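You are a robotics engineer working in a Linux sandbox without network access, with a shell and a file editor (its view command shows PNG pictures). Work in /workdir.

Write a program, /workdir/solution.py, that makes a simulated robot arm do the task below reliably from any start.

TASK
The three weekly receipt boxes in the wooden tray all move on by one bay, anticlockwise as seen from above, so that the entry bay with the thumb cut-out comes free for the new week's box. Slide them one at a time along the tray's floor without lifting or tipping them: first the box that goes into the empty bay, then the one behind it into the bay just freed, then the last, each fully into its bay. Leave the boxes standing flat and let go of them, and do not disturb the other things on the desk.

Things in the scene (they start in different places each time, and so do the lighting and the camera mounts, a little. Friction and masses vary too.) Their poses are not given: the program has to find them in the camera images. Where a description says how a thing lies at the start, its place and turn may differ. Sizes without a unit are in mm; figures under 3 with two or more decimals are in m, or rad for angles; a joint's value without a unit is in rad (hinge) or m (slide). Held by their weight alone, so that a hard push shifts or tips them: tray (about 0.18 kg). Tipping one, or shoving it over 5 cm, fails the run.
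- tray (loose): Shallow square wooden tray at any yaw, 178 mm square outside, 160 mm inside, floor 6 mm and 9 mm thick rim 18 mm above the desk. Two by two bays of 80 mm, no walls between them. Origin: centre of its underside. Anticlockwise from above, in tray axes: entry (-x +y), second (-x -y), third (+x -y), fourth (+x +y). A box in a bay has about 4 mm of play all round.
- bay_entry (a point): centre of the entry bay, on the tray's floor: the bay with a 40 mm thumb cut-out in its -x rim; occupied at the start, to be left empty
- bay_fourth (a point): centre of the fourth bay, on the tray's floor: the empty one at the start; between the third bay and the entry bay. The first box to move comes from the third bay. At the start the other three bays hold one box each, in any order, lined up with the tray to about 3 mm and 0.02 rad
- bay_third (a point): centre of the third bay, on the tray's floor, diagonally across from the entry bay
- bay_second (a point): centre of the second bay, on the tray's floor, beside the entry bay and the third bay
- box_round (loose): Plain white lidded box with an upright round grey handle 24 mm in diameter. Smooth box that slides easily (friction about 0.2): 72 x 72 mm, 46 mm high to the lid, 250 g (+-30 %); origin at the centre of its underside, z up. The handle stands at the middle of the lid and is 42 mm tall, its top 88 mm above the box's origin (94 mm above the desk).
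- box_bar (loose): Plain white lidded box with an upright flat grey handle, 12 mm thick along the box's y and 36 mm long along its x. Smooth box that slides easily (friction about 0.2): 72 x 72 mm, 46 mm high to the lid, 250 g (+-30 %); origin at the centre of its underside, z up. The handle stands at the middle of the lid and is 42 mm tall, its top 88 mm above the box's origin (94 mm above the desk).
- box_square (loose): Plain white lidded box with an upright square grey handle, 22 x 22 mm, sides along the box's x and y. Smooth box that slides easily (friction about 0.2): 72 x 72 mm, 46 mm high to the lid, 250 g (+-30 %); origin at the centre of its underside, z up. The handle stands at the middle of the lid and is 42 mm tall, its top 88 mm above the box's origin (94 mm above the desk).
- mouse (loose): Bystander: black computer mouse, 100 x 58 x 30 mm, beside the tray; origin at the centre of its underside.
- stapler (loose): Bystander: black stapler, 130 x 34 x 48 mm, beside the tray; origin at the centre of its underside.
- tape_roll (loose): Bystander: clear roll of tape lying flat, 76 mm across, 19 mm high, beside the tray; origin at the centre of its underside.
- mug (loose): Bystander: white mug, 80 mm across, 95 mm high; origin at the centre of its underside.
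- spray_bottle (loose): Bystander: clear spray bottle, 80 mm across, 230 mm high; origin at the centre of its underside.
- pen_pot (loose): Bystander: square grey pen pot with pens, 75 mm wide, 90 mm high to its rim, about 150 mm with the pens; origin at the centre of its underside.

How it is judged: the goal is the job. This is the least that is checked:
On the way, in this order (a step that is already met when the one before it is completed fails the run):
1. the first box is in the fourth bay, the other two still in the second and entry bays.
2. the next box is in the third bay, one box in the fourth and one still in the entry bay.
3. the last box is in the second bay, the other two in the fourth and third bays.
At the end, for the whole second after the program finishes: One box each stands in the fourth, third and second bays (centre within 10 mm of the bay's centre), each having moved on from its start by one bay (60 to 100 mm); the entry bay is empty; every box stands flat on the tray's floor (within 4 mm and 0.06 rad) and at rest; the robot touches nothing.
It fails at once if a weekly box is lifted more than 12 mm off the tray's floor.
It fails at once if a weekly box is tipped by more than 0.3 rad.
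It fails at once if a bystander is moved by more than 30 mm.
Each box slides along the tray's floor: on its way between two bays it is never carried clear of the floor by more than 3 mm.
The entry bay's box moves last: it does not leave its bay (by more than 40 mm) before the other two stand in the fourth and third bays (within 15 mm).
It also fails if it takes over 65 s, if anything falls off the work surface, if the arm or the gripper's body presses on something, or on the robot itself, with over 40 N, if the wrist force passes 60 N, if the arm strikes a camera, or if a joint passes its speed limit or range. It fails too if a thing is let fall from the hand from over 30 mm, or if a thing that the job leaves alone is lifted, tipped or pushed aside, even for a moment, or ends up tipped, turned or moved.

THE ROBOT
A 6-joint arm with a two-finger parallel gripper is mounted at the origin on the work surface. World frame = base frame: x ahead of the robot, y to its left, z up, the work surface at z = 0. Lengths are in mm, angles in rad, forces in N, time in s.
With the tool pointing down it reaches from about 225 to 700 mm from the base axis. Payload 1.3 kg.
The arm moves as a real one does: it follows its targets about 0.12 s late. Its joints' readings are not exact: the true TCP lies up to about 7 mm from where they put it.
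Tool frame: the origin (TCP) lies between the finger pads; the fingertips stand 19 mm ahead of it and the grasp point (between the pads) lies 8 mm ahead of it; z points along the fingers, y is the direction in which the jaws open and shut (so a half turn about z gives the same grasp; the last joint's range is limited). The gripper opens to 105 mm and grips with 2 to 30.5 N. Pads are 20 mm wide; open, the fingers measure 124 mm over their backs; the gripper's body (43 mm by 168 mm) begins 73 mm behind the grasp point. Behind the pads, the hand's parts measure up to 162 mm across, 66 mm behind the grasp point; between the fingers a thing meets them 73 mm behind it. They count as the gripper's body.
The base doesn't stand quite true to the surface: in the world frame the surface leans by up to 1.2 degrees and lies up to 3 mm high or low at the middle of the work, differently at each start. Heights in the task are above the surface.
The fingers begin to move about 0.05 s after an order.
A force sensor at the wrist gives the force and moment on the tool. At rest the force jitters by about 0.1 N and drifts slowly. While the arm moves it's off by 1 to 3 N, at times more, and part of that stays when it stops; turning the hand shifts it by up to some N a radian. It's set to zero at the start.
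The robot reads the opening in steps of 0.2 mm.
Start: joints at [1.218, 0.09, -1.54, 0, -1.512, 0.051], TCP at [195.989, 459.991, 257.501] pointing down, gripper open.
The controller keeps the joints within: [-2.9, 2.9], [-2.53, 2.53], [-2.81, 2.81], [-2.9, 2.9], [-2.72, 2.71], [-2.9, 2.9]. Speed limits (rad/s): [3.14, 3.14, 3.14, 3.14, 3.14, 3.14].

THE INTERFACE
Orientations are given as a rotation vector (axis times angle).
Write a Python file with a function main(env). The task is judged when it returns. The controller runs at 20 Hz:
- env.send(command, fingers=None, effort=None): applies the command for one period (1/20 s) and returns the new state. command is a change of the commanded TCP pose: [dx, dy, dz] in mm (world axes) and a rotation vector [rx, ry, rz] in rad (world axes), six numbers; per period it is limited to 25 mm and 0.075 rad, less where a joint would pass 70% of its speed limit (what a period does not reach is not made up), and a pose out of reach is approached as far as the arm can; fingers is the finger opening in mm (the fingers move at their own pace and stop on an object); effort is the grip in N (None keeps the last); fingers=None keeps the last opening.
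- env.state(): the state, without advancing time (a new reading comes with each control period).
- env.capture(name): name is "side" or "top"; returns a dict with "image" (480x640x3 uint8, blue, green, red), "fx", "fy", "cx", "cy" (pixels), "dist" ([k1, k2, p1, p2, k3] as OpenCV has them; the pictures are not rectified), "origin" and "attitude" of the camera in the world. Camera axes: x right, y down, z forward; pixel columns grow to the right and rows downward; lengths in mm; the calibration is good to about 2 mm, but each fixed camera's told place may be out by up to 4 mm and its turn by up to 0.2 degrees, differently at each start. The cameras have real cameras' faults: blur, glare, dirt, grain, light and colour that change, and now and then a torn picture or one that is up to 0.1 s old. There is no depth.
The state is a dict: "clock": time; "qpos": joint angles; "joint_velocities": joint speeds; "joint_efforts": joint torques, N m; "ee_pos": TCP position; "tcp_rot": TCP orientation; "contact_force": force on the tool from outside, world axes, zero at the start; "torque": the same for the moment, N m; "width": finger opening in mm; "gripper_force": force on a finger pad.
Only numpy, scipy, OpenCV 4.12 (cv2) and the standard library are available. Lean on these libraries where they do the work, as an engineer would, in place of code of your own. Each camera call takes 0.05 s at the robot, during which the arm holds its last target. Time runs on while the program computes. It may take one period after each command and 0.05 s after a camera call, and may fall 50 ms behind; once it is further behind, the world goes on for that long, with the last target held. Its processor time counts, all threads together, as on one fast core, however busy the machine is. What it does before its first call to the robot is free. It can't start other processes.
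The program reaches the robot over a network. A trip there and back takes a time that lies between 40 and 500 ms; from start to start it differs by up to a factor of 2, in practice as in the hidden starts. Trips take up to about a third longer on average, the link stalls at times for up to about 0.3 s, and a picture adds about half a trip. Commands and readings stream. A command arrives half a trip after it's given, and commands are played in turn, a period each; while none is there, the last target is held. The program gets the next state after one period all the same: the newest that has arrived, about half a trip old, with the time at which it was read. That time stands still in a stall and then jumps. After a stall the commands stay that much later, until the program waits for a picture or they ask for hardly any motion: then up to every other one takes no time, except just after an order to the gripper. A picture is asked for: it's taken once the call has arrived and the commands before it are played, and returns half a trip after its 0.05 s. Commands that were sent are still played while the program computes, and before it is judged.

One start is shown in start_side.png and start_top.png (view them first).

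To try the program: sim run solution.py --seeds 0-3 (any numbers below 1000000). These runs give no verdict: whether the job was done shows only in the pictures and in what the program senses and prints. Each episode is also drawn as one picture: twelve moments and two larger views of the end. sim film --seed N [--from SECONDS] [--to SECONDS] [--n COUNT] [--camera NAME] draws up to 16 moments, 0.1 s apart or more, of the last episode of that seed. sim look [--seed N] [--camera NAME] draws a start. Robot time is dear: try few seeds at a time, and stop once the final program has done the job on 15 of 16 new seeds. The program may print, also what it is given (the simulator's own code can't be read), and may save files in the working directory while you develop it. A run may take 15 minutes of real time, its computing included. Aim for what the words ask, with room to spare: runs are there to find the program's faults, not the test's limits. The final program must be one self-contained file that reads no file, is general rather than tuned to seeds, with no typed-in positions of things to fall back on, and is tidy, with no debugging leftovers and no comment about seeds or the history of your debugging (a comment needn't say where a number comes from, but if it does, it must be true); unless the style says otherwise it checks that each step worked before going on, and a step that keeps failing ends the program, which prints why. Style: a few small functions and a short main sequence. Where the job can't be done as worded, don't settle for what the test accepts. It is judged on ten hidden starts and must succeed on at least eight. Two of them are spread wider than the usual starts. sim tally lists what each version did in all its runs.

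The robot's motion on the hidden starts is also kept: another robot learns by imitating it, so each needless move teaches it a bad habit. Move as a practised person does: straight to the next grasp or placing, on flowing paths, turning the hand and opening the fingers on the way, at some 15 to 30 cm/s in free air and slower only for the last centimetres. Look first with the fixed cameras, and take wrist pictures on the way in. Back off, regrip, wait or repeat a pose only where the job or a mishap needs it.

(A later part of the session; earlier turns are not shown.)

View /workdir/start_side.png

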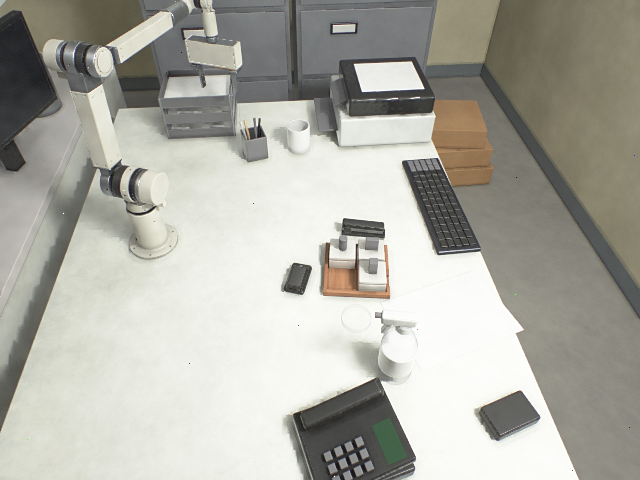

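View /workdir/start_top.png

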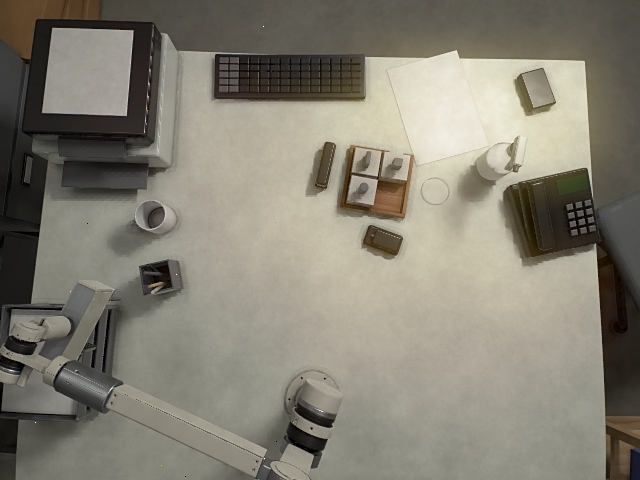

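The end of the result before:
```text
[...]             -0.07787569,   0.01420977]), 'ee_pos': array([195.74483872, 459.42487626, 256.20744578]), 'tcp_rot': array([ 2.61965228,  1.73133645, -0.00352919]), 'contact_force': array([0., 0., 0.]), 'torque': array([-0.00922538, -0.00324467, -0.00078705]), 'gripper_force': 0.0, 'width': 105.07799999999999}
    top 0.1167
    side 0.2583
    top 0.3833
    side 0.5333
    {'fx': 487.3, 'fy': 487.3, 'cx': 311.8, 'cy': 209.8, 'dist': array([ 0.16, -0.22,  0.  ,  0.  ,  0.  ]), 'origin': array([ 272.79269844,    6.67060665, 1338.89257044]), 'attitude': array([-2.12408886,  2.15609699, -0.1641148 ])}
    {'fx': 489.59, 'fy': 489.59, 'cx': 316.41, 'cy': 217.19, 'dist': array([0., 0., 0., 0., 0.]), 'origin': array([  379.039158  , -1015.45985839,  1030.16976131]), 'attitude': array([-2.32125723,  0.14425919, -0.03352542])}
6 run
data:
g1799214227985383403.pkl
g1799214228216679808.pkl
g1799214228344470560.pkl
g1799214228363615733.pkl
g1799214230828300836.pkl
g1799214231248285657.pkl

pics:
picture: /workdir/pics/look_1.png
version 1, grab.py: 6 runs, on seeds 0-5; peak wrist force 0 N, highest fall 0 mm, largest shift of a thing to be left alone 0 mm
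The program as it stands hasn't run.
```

```bash
cd /workdir; cat > view.py <<'E'
import pickle,glob,cv2,numpy as np
from scipy.spatial.transform import Rotation as R
fs=sorted(glob.glob('data/g*.pkl'))
rows=[];full=[]
for f in fs:
    d=pickle.load(open(f,'rb'))
    row=[]
    for n in('top','side'):
        c=d[n][0];im=c['image']
        hsv=cv2.cvtColor(im,cv2.COLOR_BGR2HSV)
        Rm=R.from_rotvec(c['attitude']).as_matrix()
        p=Rm.T@(np.array([500,-100,0])-c['origin']);u,v=int(p[0]/p[2]*c['fx']+c['cx']),int(p[1]/p[2]*c['fy']+c['cy'])
        row.append(cv2.resize(im[v-90:v+90,u-120:u+120],None,fx=2.5,fy=2.5,interpolation=cv2.INTER_CUBIC))
    rows.append(np.vstack(row));full.append(d['top'][0]['image'])
cv2.imwrite('a.png',np.hstack(rows[:3]));cv2.imwrite('b.png',np.hstack(rows[3:6]))
cv2.imwrite('c.png',np.vstack([np.hstack(full[:3]),np.hstack(full[3:6])]))
E
python3 view.py
```

View /workdir/a.png

View /workdir/b.png

View /workdir/c.png

View /workdir/pics/look_1.png

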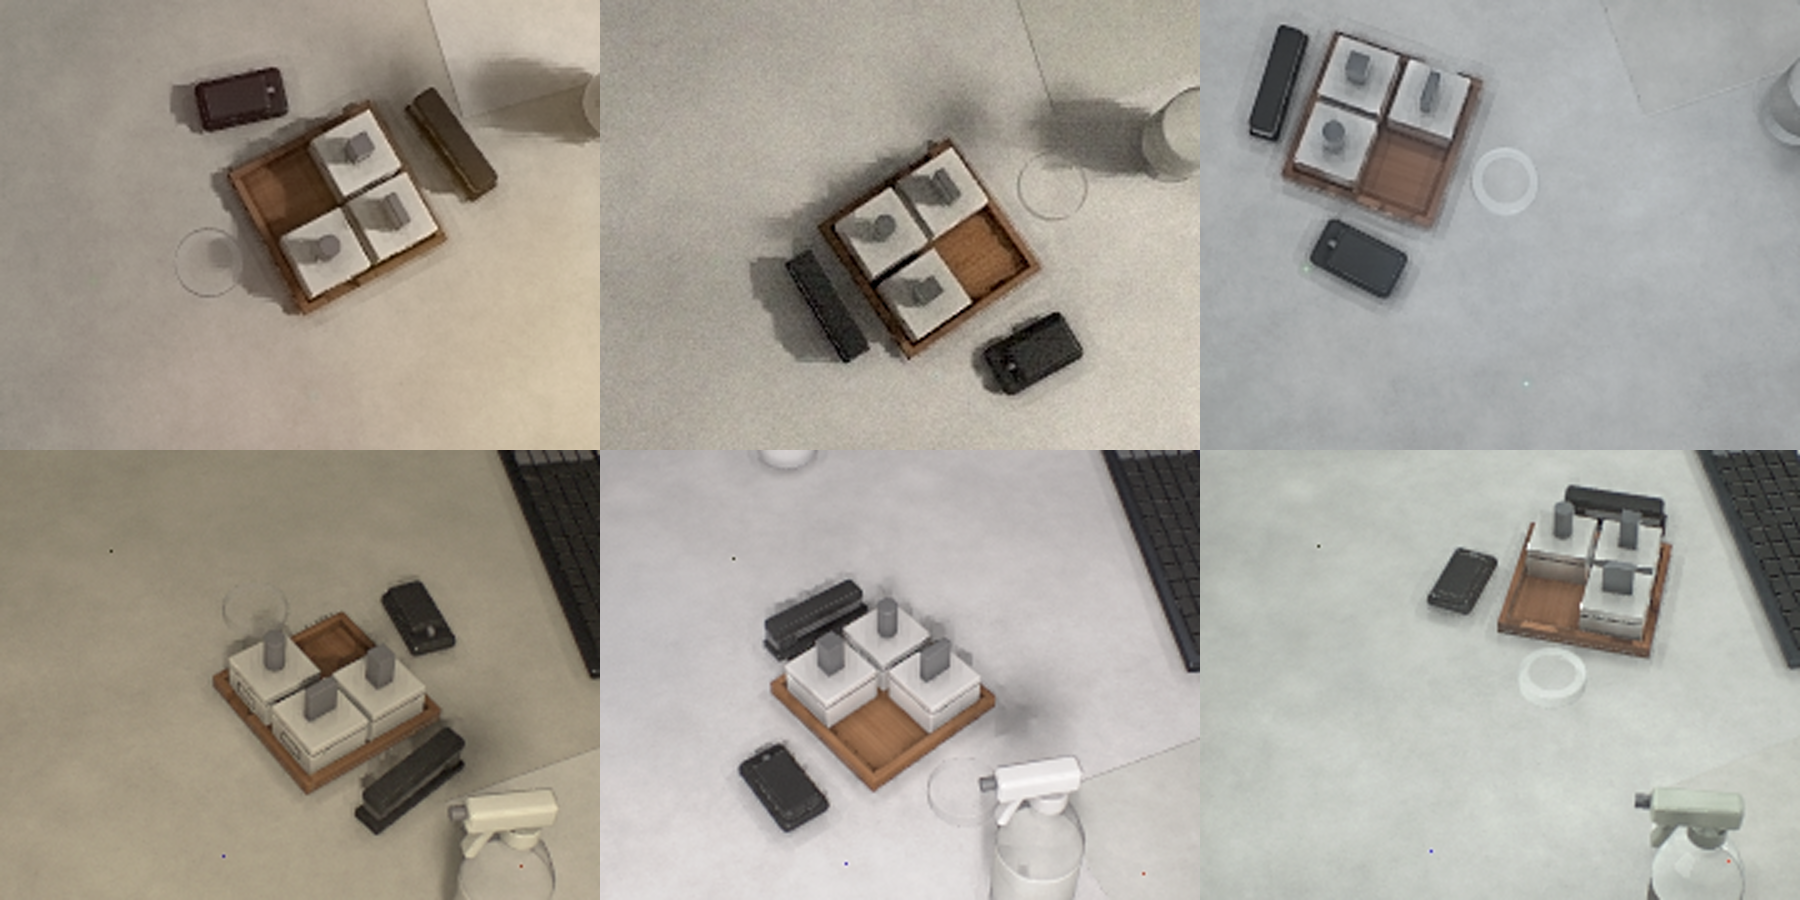

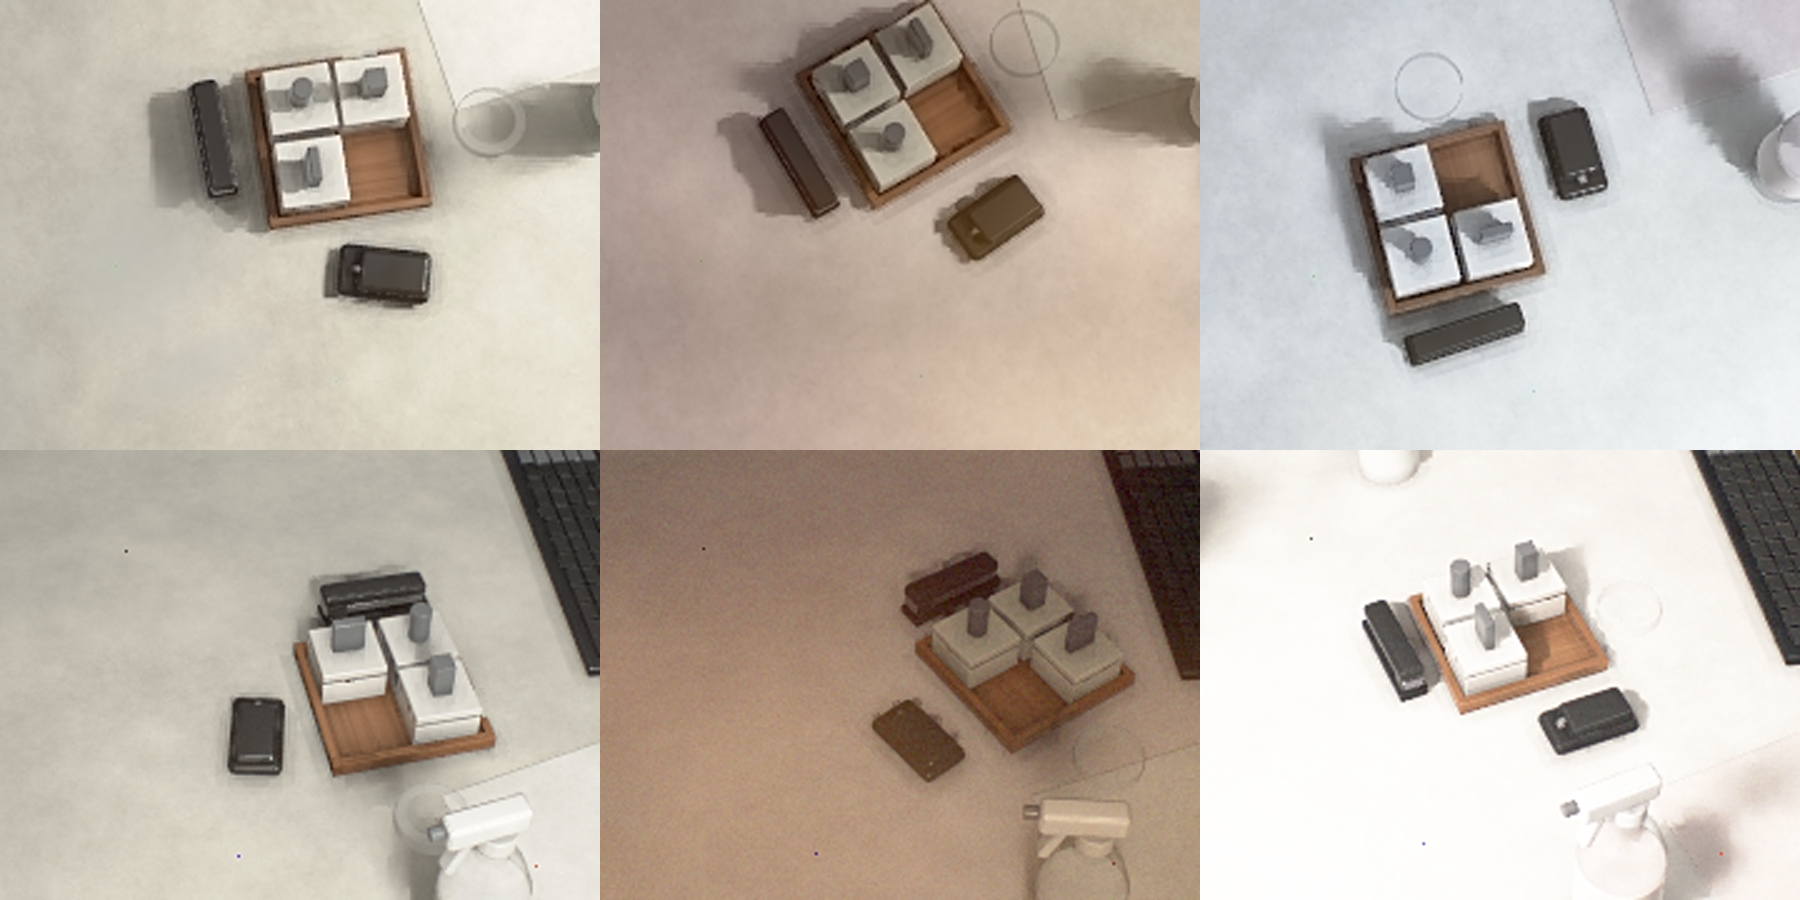

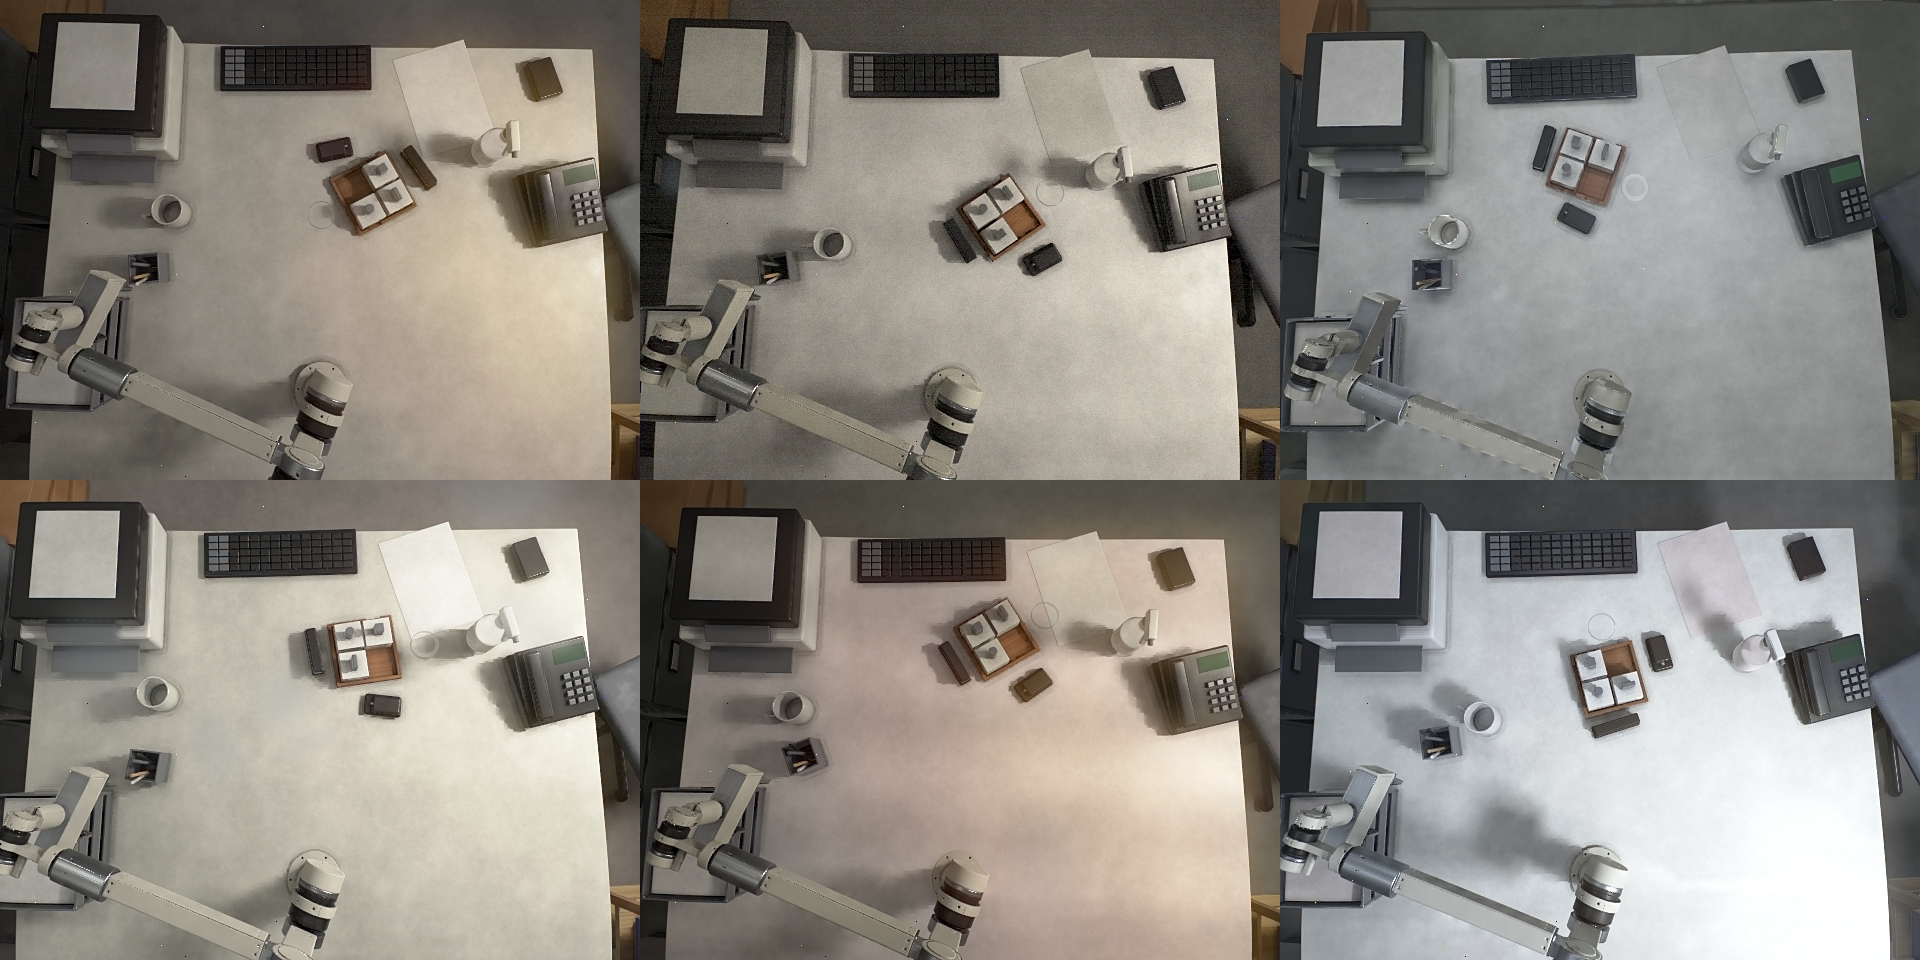

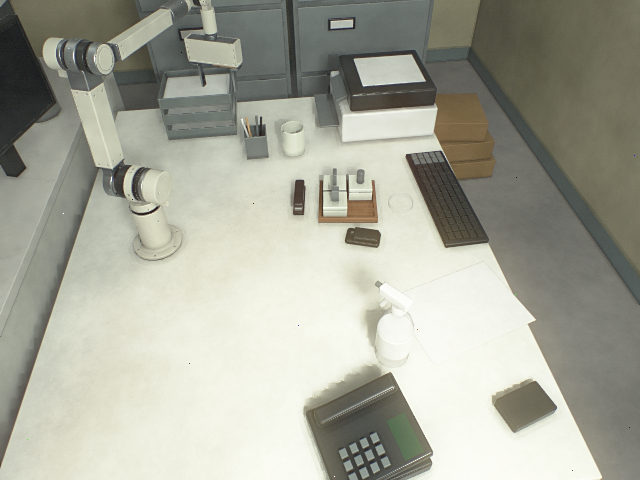

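```bash
cd /workdir; cat > vis.py <<'E'
import itertools
import cv2
import numpy as np
from scipy.optimize import least_squares
from scipy.spatial.transform import Rotation

cv2.setNumThreads(1)

# Geometry in tray axes (mm).
ENTRY, SECOND, THIRD, FOURTH = np.array([[-40., 40], [-40, -40], [40, -40], [40, 40]])
FLOOR, RIM, LID, HANDLE_TOP = 6, 18, 52, 94
SUPER = 4


def rectangle(half_x, half_y):
    return np.array([[1., 1], [-1, 1], [-1, -1], [1, -1]]) * [half_x, half_y]


ROUND = 12 * np.array([[np.cos(a), np.sin(a)] for a in np.arange(8) * np.pi / 4]) * 1.04
HANDLES = {"round": ROUND, "bar": rectangle(18, 6), "square": rectangle(11, 11)}


def turn(yaw):
    return np.array([[np.cos(yaw), -np.sin(yaw)], [np.sin(yaw), np.cos(yaw)]])


def at_height(xy, z):
    return np.column_stack([xy, np.full(len(xy), float(z))])


def to_world(tray, points):
    """Tray axes to world; tray is (x, y, z, yaw)."""
    return Rotation.from_rotvec([0, 0, tray[3]]).apply(points) + tray[:3]


def project(shot, points):
    p = Rotation.from_rotvec(shot["attitude"]).apply(points - shot["origin"], inverse=True)
    uv = p[:, :2] / p[:, 2:]
    r2 = np.sum(uv ** 2, axis=1, keepdims=True)
    k1, k2, _, _, k3 = shot["dist"]
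    return uv * (1 + r2 * (k1 + r2 * (k2 + r2 * k3))) * [shot["fx"], shot["fy"]] + [shot["cx"], shot["cy"]]


def search_tray(shot):
    """Rough tray pose: match its pattern of wood to a plan view of the desk."""
    cell = 4
    x, y = np.meshgrid(np.arange(120, 850, cell), np.arange(-560, 560, cell))
    uv = project(shot, at_height(np.column_stack([x.ravel(), y.ravel()]), RIM))
    image = cv2.GaussianBlur(shot["image"].astype(np.float32), (0, 0), 0.8)
    plan = cv2.remap(image, uv.reshape(*x.shape, 2).astype(np.float32), None, cv2.INTER_LINEAR,
                     borderMode=cv2.BORDER_REPLICATE)
    blue, green, red = cv2.split(plan / np.median(plan, axis=(0, 1)).astype(np.float32))
    wood = (2 * red - green - blue) / (red + green + blue + 0.5)
    grid = np.stack(np.meshgrid(*[np.arange(-30, 31) * cell] * 2), axis=-1)
    best = (-1, None)
    for yaw in np.arange(0, 2 * np.pi, 0.08):
        local = grid @ turn(yaw)
        edge = np.abs(local).max(axis=-1)
        pattern = (edge < 89) & ((edge > 78) | (local.min(axis=-1) > 0))
        match = cv2.matchTemplate(wood, pattern.astype(np.float32), cv2.TM_CCOEFF_NORMED)
        _, score, _, (i, j) = cv2.minMaxLoc(match)
        if score > best[0]:
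            best = (score, np.array([x[j + 30, i + 30], y[j + 30, i + 30], 0, yaw]))
    return best


def prism(outline, low, high, eye):
    """The faces of an upright prism that look towards the eye."""
    faces = []
    for a, b in zip(outline, np.roll(outline, -1, axis=0)):
        seen = (b[1] - a[1]) * (eye[0] - a[0]) > (b[0] - a[0]) * (eye[1] - a[1])
        faces.append(np.array([[*a, low], [*b, low], [*b, high], [*a, high]]) if seen else None)
    return faces + [at_height(outline, high)]
E
cat > t1.py <<'E'
import pickle,glob,time
from vis import *
for f in sorted(glob.glob('data/g*.pkl')):
    d=pickle.load(open(f,'rb'))
    for n in ('top','side'):
        t=time.time();print(n,search_tray(d[n][0]),time.time()-t)
E
python3 t1.py
for s in $(seq 10 33); do sim look --seed $s --camera top; done | tail -2; ls pics | head -40
```

```text
top (0.7533657550811768, array([ 5.24e+02, -1.36e+02,  0.00e+00,  4.80e-01])) 0.0706939697265625
side (0.6461424827575684, array([ 5.20e+02, -1.44e+02,  0.00e+00,  4.80e-01])) 0.05873703956604004
top (0.8546335101127625, array([ 476.  , -128.  ,    0.  ,    3.76])) 0.0593419075012207
side (0.7673742771148682, array([ 476.  , -136.  ,    0.  ,    3.76])) 0.059571027755737305
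top (0.7969962358474731, array([616. ,  32. ,   0. ,   2.8])) 0.06012701988220215
side (0.7933850288391113, array([616. ,  16. ,   0. ,   2.8])) 0.05977344512939453
top (0.8301935791969299, array([ 600.  , -140.  ,    0.  ,    3.28])) 0.05918264389038086
side (0.7419105768203735, array([ 592.  , -148.  ,    0.  ,    3.28])) 0.059679508209228516
top (0.7580006718635559, array([ 644.  , -100.  ,    0.  ,    3.68])) 0.06201314926147461
side (0.630054235458374, array([ 684.  , -180.  ,    0.  ,    2.08])) 0.0610508918762207
top (0.8601025938987732, array([512.  , -40.  ,   0.  ,   4.96])) 0.06107473373413086
side (0.7602022290229797, array([512.  , -48.  ,   0.  ,   4.96])) 0.06246185302734375
picture: /workdir/pics/look_24.png
picture: /workdir/pics/look_25.png
look_1.png
look_10.png
look_11.png
look_12.png
look_13.png
look_14.png
look_15.png
look_16.png
look_17.png
look_18.png
look_19.png
look_2.png
look_20.png
look_21.png
look_22.png
look_23.png
look_24.png
look_25.png
look_3.png
look_4.png
look_5.png
look_6.png
look_7.png
look_8.png
look_9.png
```

```bash
cd /workdir; python3 -c "
import cv2,numpy as np
im=[cv2.imread('pics/look_%d.png'%i)[70:330,100:560] for i in range(2,26)]
cv2.imwrite('a.png',np.vstack([np.hstack(im[i:i+4]) for i in range(0,24,4)]))"
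```

View /workdir/a.png

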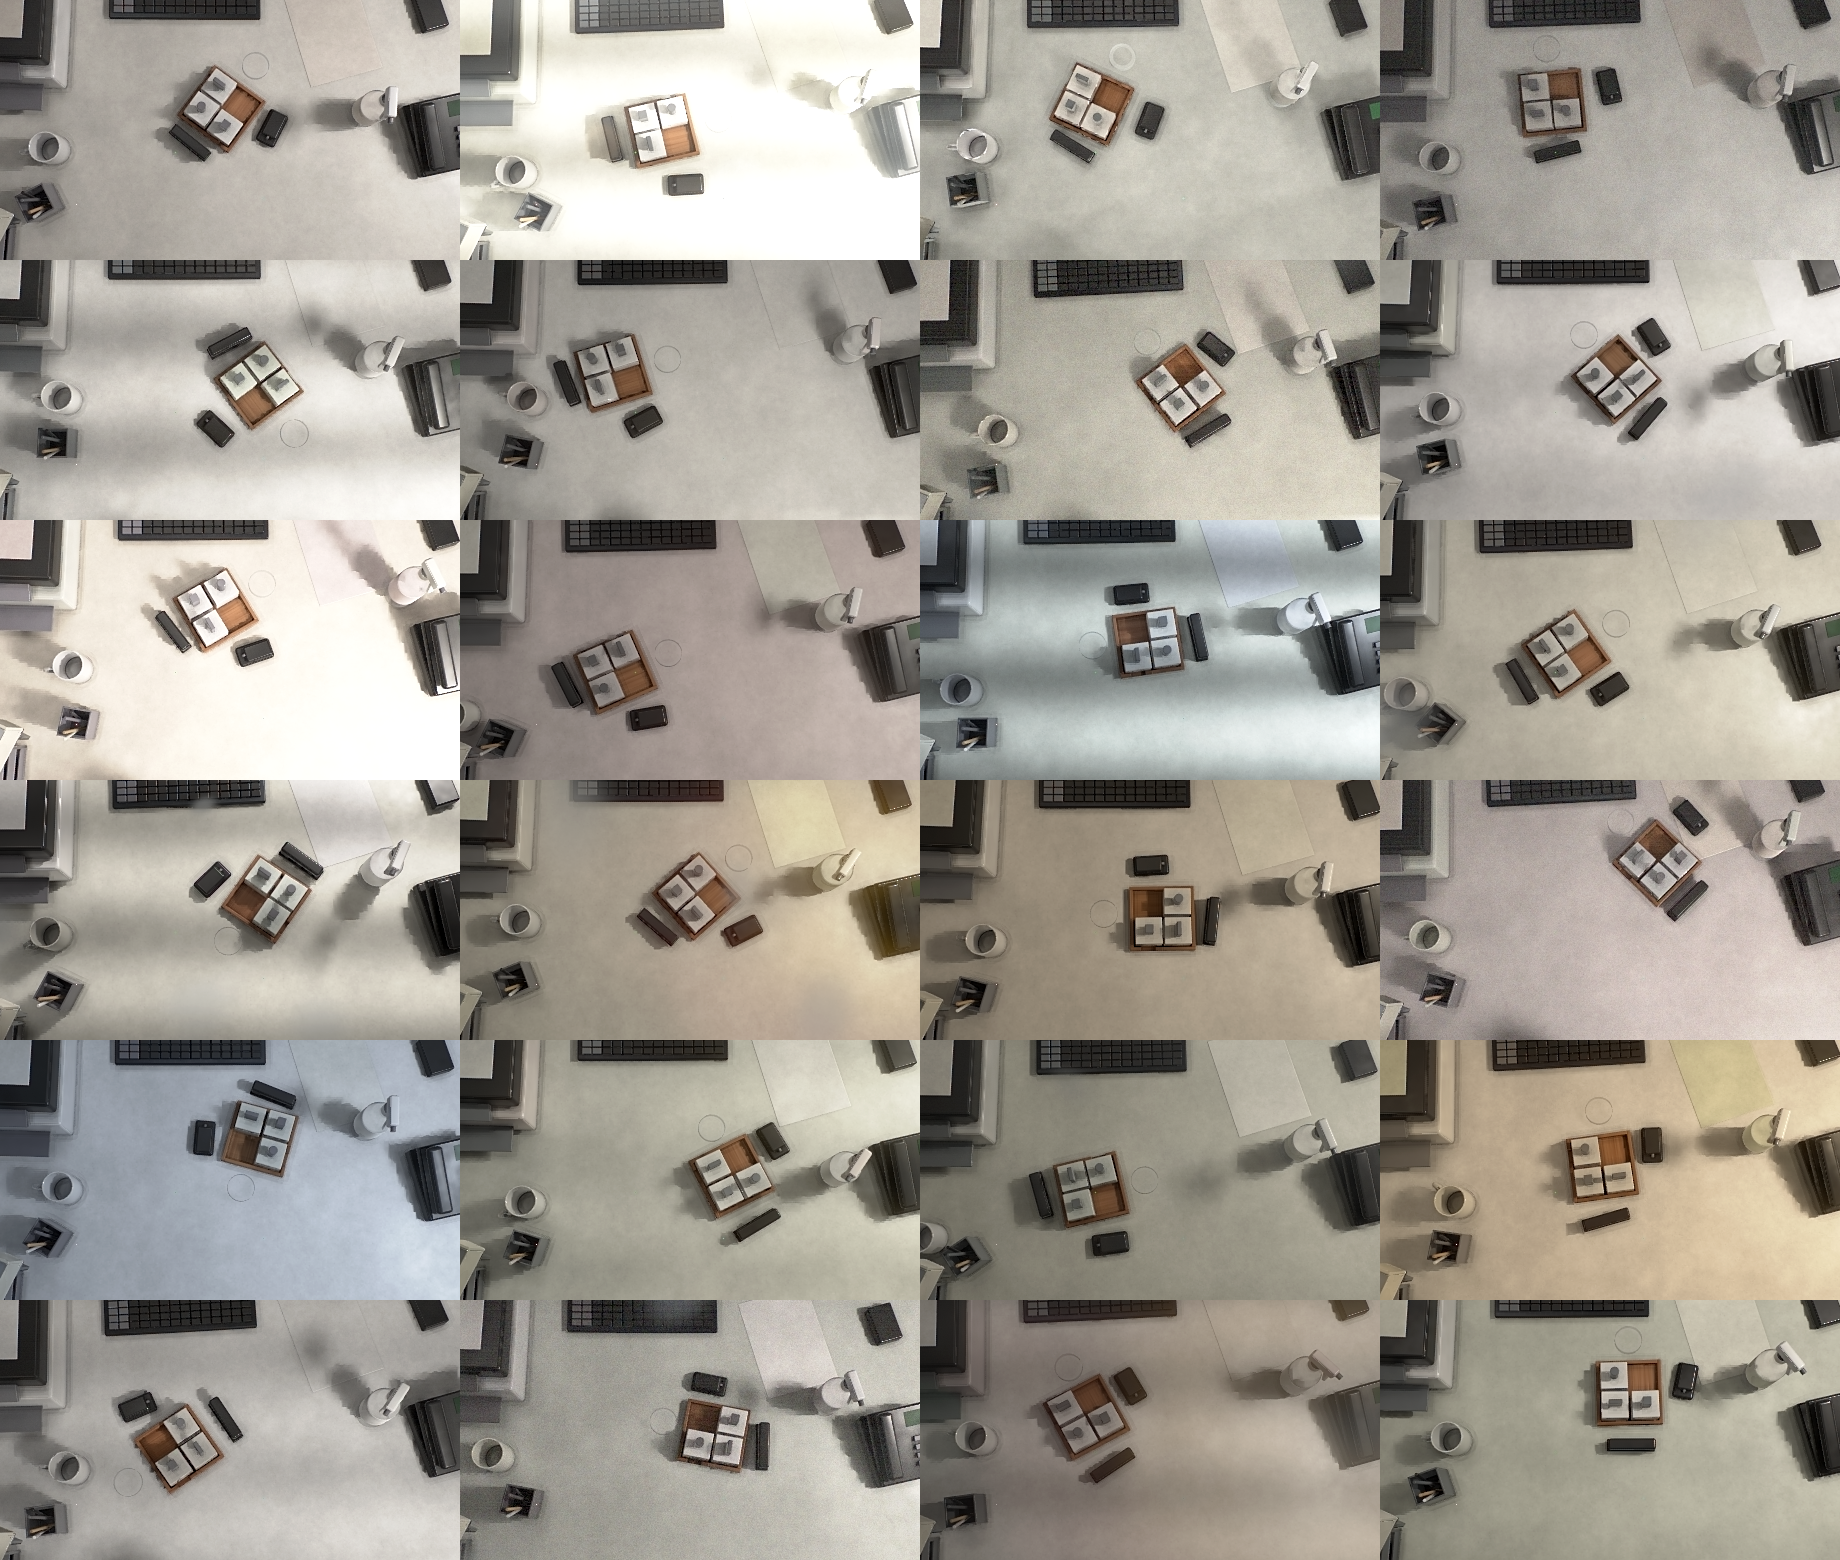

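```bash
cd /workdir; cat >> vis.py <<'E'


def scene_faces(boxes, kinds, eye):
    """Faces of the tray and its boxes in tray axes, back to front, as (shade number, corners)."""
    outer, inner = rectangle(89, 89), rectangle(80, 80)
    faces = list(enumerate(prism(outer, 0, RIM, eye), 1))
    faces.append((6, at_height(inner, RIM)))
    faces += enumerate(prism(inner[::-1], FLOOR, RIM, eye)[:4], 7)
    order = np.argsort(-np.linalg.norm(boxes - eye[:2], axis=1))
    for i in order:
        faces += enumerate(prism(rectangle(36, 36) + boxes[i], FLOOR, LID, eye), 11 + 15 * i)
    for side in range(4):
        if faces[side][1] is not None:
            ends = [side, (side + 1) % 4]
            faces += [faces[side], (5, at_height(np.vstack([outer[ends], inner[ends[::-1]]]), RIM))]
    for i in order:
        faces += enumerate(prism(HANDLES[kinds[i]] + boxes[i], LID, HANDLE_TOP, eye), 16 + 15 * i)
    return [face for face in faces if face[1] is not None]


class View:
    def __init__(self, shot, tray):
        self.shot = shot
        corners = project(shot, to_world(tray, np.vstack([at_height(rectangle(100, 100), 0), at_height(rectangle(70, 70), 100)])))
        self.low = np.maximum(corners.min(axis=0).astype(int), 0)
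        high = corners.max(axis=0).astype(int)
        crop = shot["image"][self.low[1]:high[1], self.low[0]:high[0]].astype(np.float32)
        crop /= np.percentile(crop, 75, axis=(0, 1)).astype(np.float32)
        blue, green, red = cv2.split(crop)
        self.pixels = cv2.merge([(red + green + blue) / 3, 1.5 * (red - blue)])
        self.target = cv2.GaussianBlur(self.pixels, (0, 0), 0.6)

    def draw(self, tray, boxes, kinds):
        eye = Rotation.from_rotvec([0, 0, -tray[3]]).apply(self.shot["origin"] - tray[:3])
        shades, corners = zip(*scene_faces(boxes, kinds, eye))
        uv = project(self.shot, to_world(tray, np.vstack(corners)))
        uv = np.rint(((uv - self.low + 0.5) * SUPER - 0.5) * 16).astype(np.int32)
        labels = np.zeros(np.multiply(self.pixels.shape[:2], SUPER), np.uint8)
        for shade, polygon in zip(shades, np.split(uv, np.cumsum([len(c) for c in corners])[:-1])):
            cv2.fillConvexPoly(labels, polygon, int(shade), shift=4)
        return labels

    def learn(self, labels):
        centres = labels[SUPER // 2::SUPER, SUPER // 2::SUPER]
        self.palette = np.full((256, 1, 2), 0.5, np.float32)
        for shade in np.unique(centres):
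            self.palette[shade] = np.median(self.pixels[centres == shade], axis=0)

    def render(self, labels):
        fine = cv2.LUT(cv2.merge([labels, labels]), self.palette)
        return cv2.GaussianBlur(cv2.resize(fine, self.pixels.shape[1::-1], interpolation=cv2.INTER_AREA), (0, 0), 0.8)

    def misfit(self, labels):
        return (self.render(labels) - self.target).ravel()


def refine(view, draw, x, rounds):
    """Robust Gauss-Newton"""
    x = np.array(x, float)
    for _ in range(rounds):
        labels = draw(x)
        view.learn(labels)
        r = view.misfit(labels)
        J = np.column_stack([view.misfit(draw(x + d)) - view.misfit(draw(x - d)) for d in 0.7 * np.eye(len(x))]) / 1.4
        w = 1 / (1 + (r / 0.15) ** 2)
        H = J.T @ (J * w[:, None])
        x -= 1.3*np.linalg.solve(H + 1e-3 * np.eye(len(x)), J.T @ (w * r))
    return x, H, np.mean(np.log1p((r / 0.15) ** 2))
E
cat > t1.py <<'E'
import pickle,glob,time
from vis import *
np.set_printoptions(precision=1,suppress=True,linewidth=200)
rows=[]
for f in sorted(glob.glob('data/g*.pkl')):
    d=pickle.load(open(f,'rb'))
    _,tray0=search_tray(d['top'][0]);row=[]
    for n in ('top','side'):
      for k in range(2):
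        t=time.time()
        v=View(d[n][k],tray0);B=np.array([THIRD,SECOND,ENTRY]);kinds=['square']*3
        T=lambda x:tray0+[x[0],x[1],0,x[2]/100]
        x,H,c=refine(v,lambda x:v.draw(T(x),B,kinds),[0,0,0],7)
        cs=[]
        for p in itertools.permutations(HANDLES):
            l=v.draw(T(x),B,p);v.learn(l);cs.append((np.sum(np.log1p((v.misfit(l)/.15)**2)),p))
        cs.sort();kinds=cs[0][1]
        y,H,c=refine(v,lambda x:v.draw(T(x),B+x[3:].reshape(3,2),kinds),np.r_[x,np.zeros(6)],4)
        print(n,x,y,kinds,'%.1f %.3f %.2f'%(cs[1][0]-cs[0][0],c,time.time()-t))
      l=v.draw(T(y),B+y[3:].reshape(3,2),kinds);r=v.render(l)
      im=np.vstack([v.target[...,0],r[...,0],.5+v.target[...,0]-r[...,0]])
      row.append(cv2.resize(np.clip(im*200,0,255).astype(np.uint8),(300,780),interpolation=cv2.INTER_CUBIC))
    rows.append(np.vstack(row));print()
cv2.imwrite('a.png',np.hstack(rows))
E
python3 t1.py
```

View /workdir/a.png

```text
top [-3.1  0.1  2.3] [-1.8  2.8  2.3 -3.9 -1.5 -2.2 -2.7 -2.8 -1.2] ('square', 'bar', 'round') 27.3 0.513 0.10
top [-3.1  0.1  2.2] [-0.9  3.1  1.9 -4.8 -1.3 -3.  -2.5 -4.6 -1.2] ('square', 'bar', 'round') 27.7 0.505 0.10
side [-3.4 -2.6  2.7] [-2.1 -1.9  3.2 -3.8 -0.9 -3.9 -3.2 -3.1 -2.1] ('square', 'bar', 'round') 55.4 0.297 0.10
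side [-3.5 -2.6  2.7] [-2.3 -1.8  3.3 -3.8 -1.1 -3.4 -3.2 -3.1 -2.6] ('square', 'bar', 'round') 56.7 0.297 0.11

top [-0.2 -1.7 -1. ] [ 0.6  1.3 -2.4  3.4  3.5  3.8  1.9  2.5  2. ] ('square', 'round', 'bar') 21.2 0.512 0.11
top [-0.1 -1.5 -0.8] [ 0.4  1.5 -1.7  3.2  3.3  3.3  2.2  2.8  2.2] ('square', 'round', 'bar') 22.1 0.513 0.11
side [-1.9 -1.2  0.2] [-1.6 -1.  -0.5  2.5  1.2  1.1  0.3  0.3  1.7] ('square', 'round', 'bar') 59.1 0.290 0.10
side [-1.8 -1.2  0.1] [-1.6 -1.  -0.3  2.1  0.9  1.   0.3  0.2  2. ] ('square', 'round', 'bar') 60.3 0.290 0.10

top [-3.3  0.3 -1.9] [-4.5  1.6 -2.4 -2.3  1.7 -1.2 -0.  -2.5  1.4] ('round', 'square', 'bar') 17.4 0.250 0.10
top [-3.3  0.3 -1.8] [-4.4  1.5 -2.5 -2.1  1.6 -0.9 -0.1 -2.3  1.4] ('round', 'square', 'bar') 17.6 0.245 0.10
side [  0.9 -14.6  -2.3] [  0.8 -13.8  -2.2  -1.1   1.6  -0.3   0.   -1.6   3.2] ('round', 'square', 'bar') 14.7 0.204 0.08
side [  0.9 -14.7  -2.4] [  0.7 -14.1  -2.2  -1.    1.1  -0.3  -0.2  -1.5   3. ] ('round', 'square', 'bar') 14.8 0.207 0.08

top [-3.2 -0.3  0.5] [-3.7  0.9 -0.2 -0.   2.8 -0.7  2.1 -0.4 -0.1] ('bar', 'round', 'square') 26.8 0.299 0.09
top [-3.3 -0.2  0.3] [-3.7  0.9 -0.2  0.   2.6 -0.7  2.  -0.4 -0.2] ('bar', 'round', 'square') 28.3 0.310 0.09
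side [-8.9 -0.5 -0.2] [-9.5 -1.4  0.7 -1.  -1.8 -2.   1.1 -0.2 -0.1] ('bar', 'round', 'square') 37.5 0.234 0.09
side [-8.9 -0.5 -0.2] [-9.5 -1.3  0.6 -0.9 -1.7 -1.9  1.3 -0.1  0.2] ('bar', 'round', 'square') 37.3 0.233 0.09

top [-4.   1.   0.6] [-3.4  2.1 -0.4  0.8  0.6  2.5  0.2  0.5  1.4] ('round', 'square', 'bar') 39.7 0.497 0.10
top [-4.   0.9  0.6] [-4.1  1.8  0.1  0.   0.5  1.7  0.7  0.   1.8] ('round', 'square', 'bar') 39.8 0.491 0.10
side [-2.8  5.   0.1] [-2.4  4.8  0.5  2.1 -1.7  1.9  0.5  0.4  2.3] ('round', 'square', 'bar') 52.2 0.402 0.10
side [-2.9  4.9  0. ] [-2.6  4.6  0.   2.1 -1.8  1.7  0.4  0.3  2.3] ('round', 'square', 'bar') 49.8 0.401 0.10

top [ 0.   2.2 -1.1] [ 0.1  3.4 -0.4  0.4 -1.6  1.2 -0.5  2.7  0.3] ('bar', 'round', 'square') 14.1 0.402 0.10
top [-0.   2.2 -1.1] [ 0.2  3.5 -0.3  0.3 -2.   1.1 -0.6  2.7  0.2] ('bar', 'round', 'square') 12.9 0.411 0.09
side [ 0.8  1.2 -0.7] [ 0.1  1.3  0.5  2.9 -1.8  0.   2.3  0.7  2. ] ('bar', 'round', 'square') 26.2 0.254 0.09
side [ 0.7  1.2 -0.7] [-0.1  1.4  0.6  2.9 -1.7  0.3  2.4  1.   2.3] ('bar', 'round', 'square') 22.4 0.254 0.09
```

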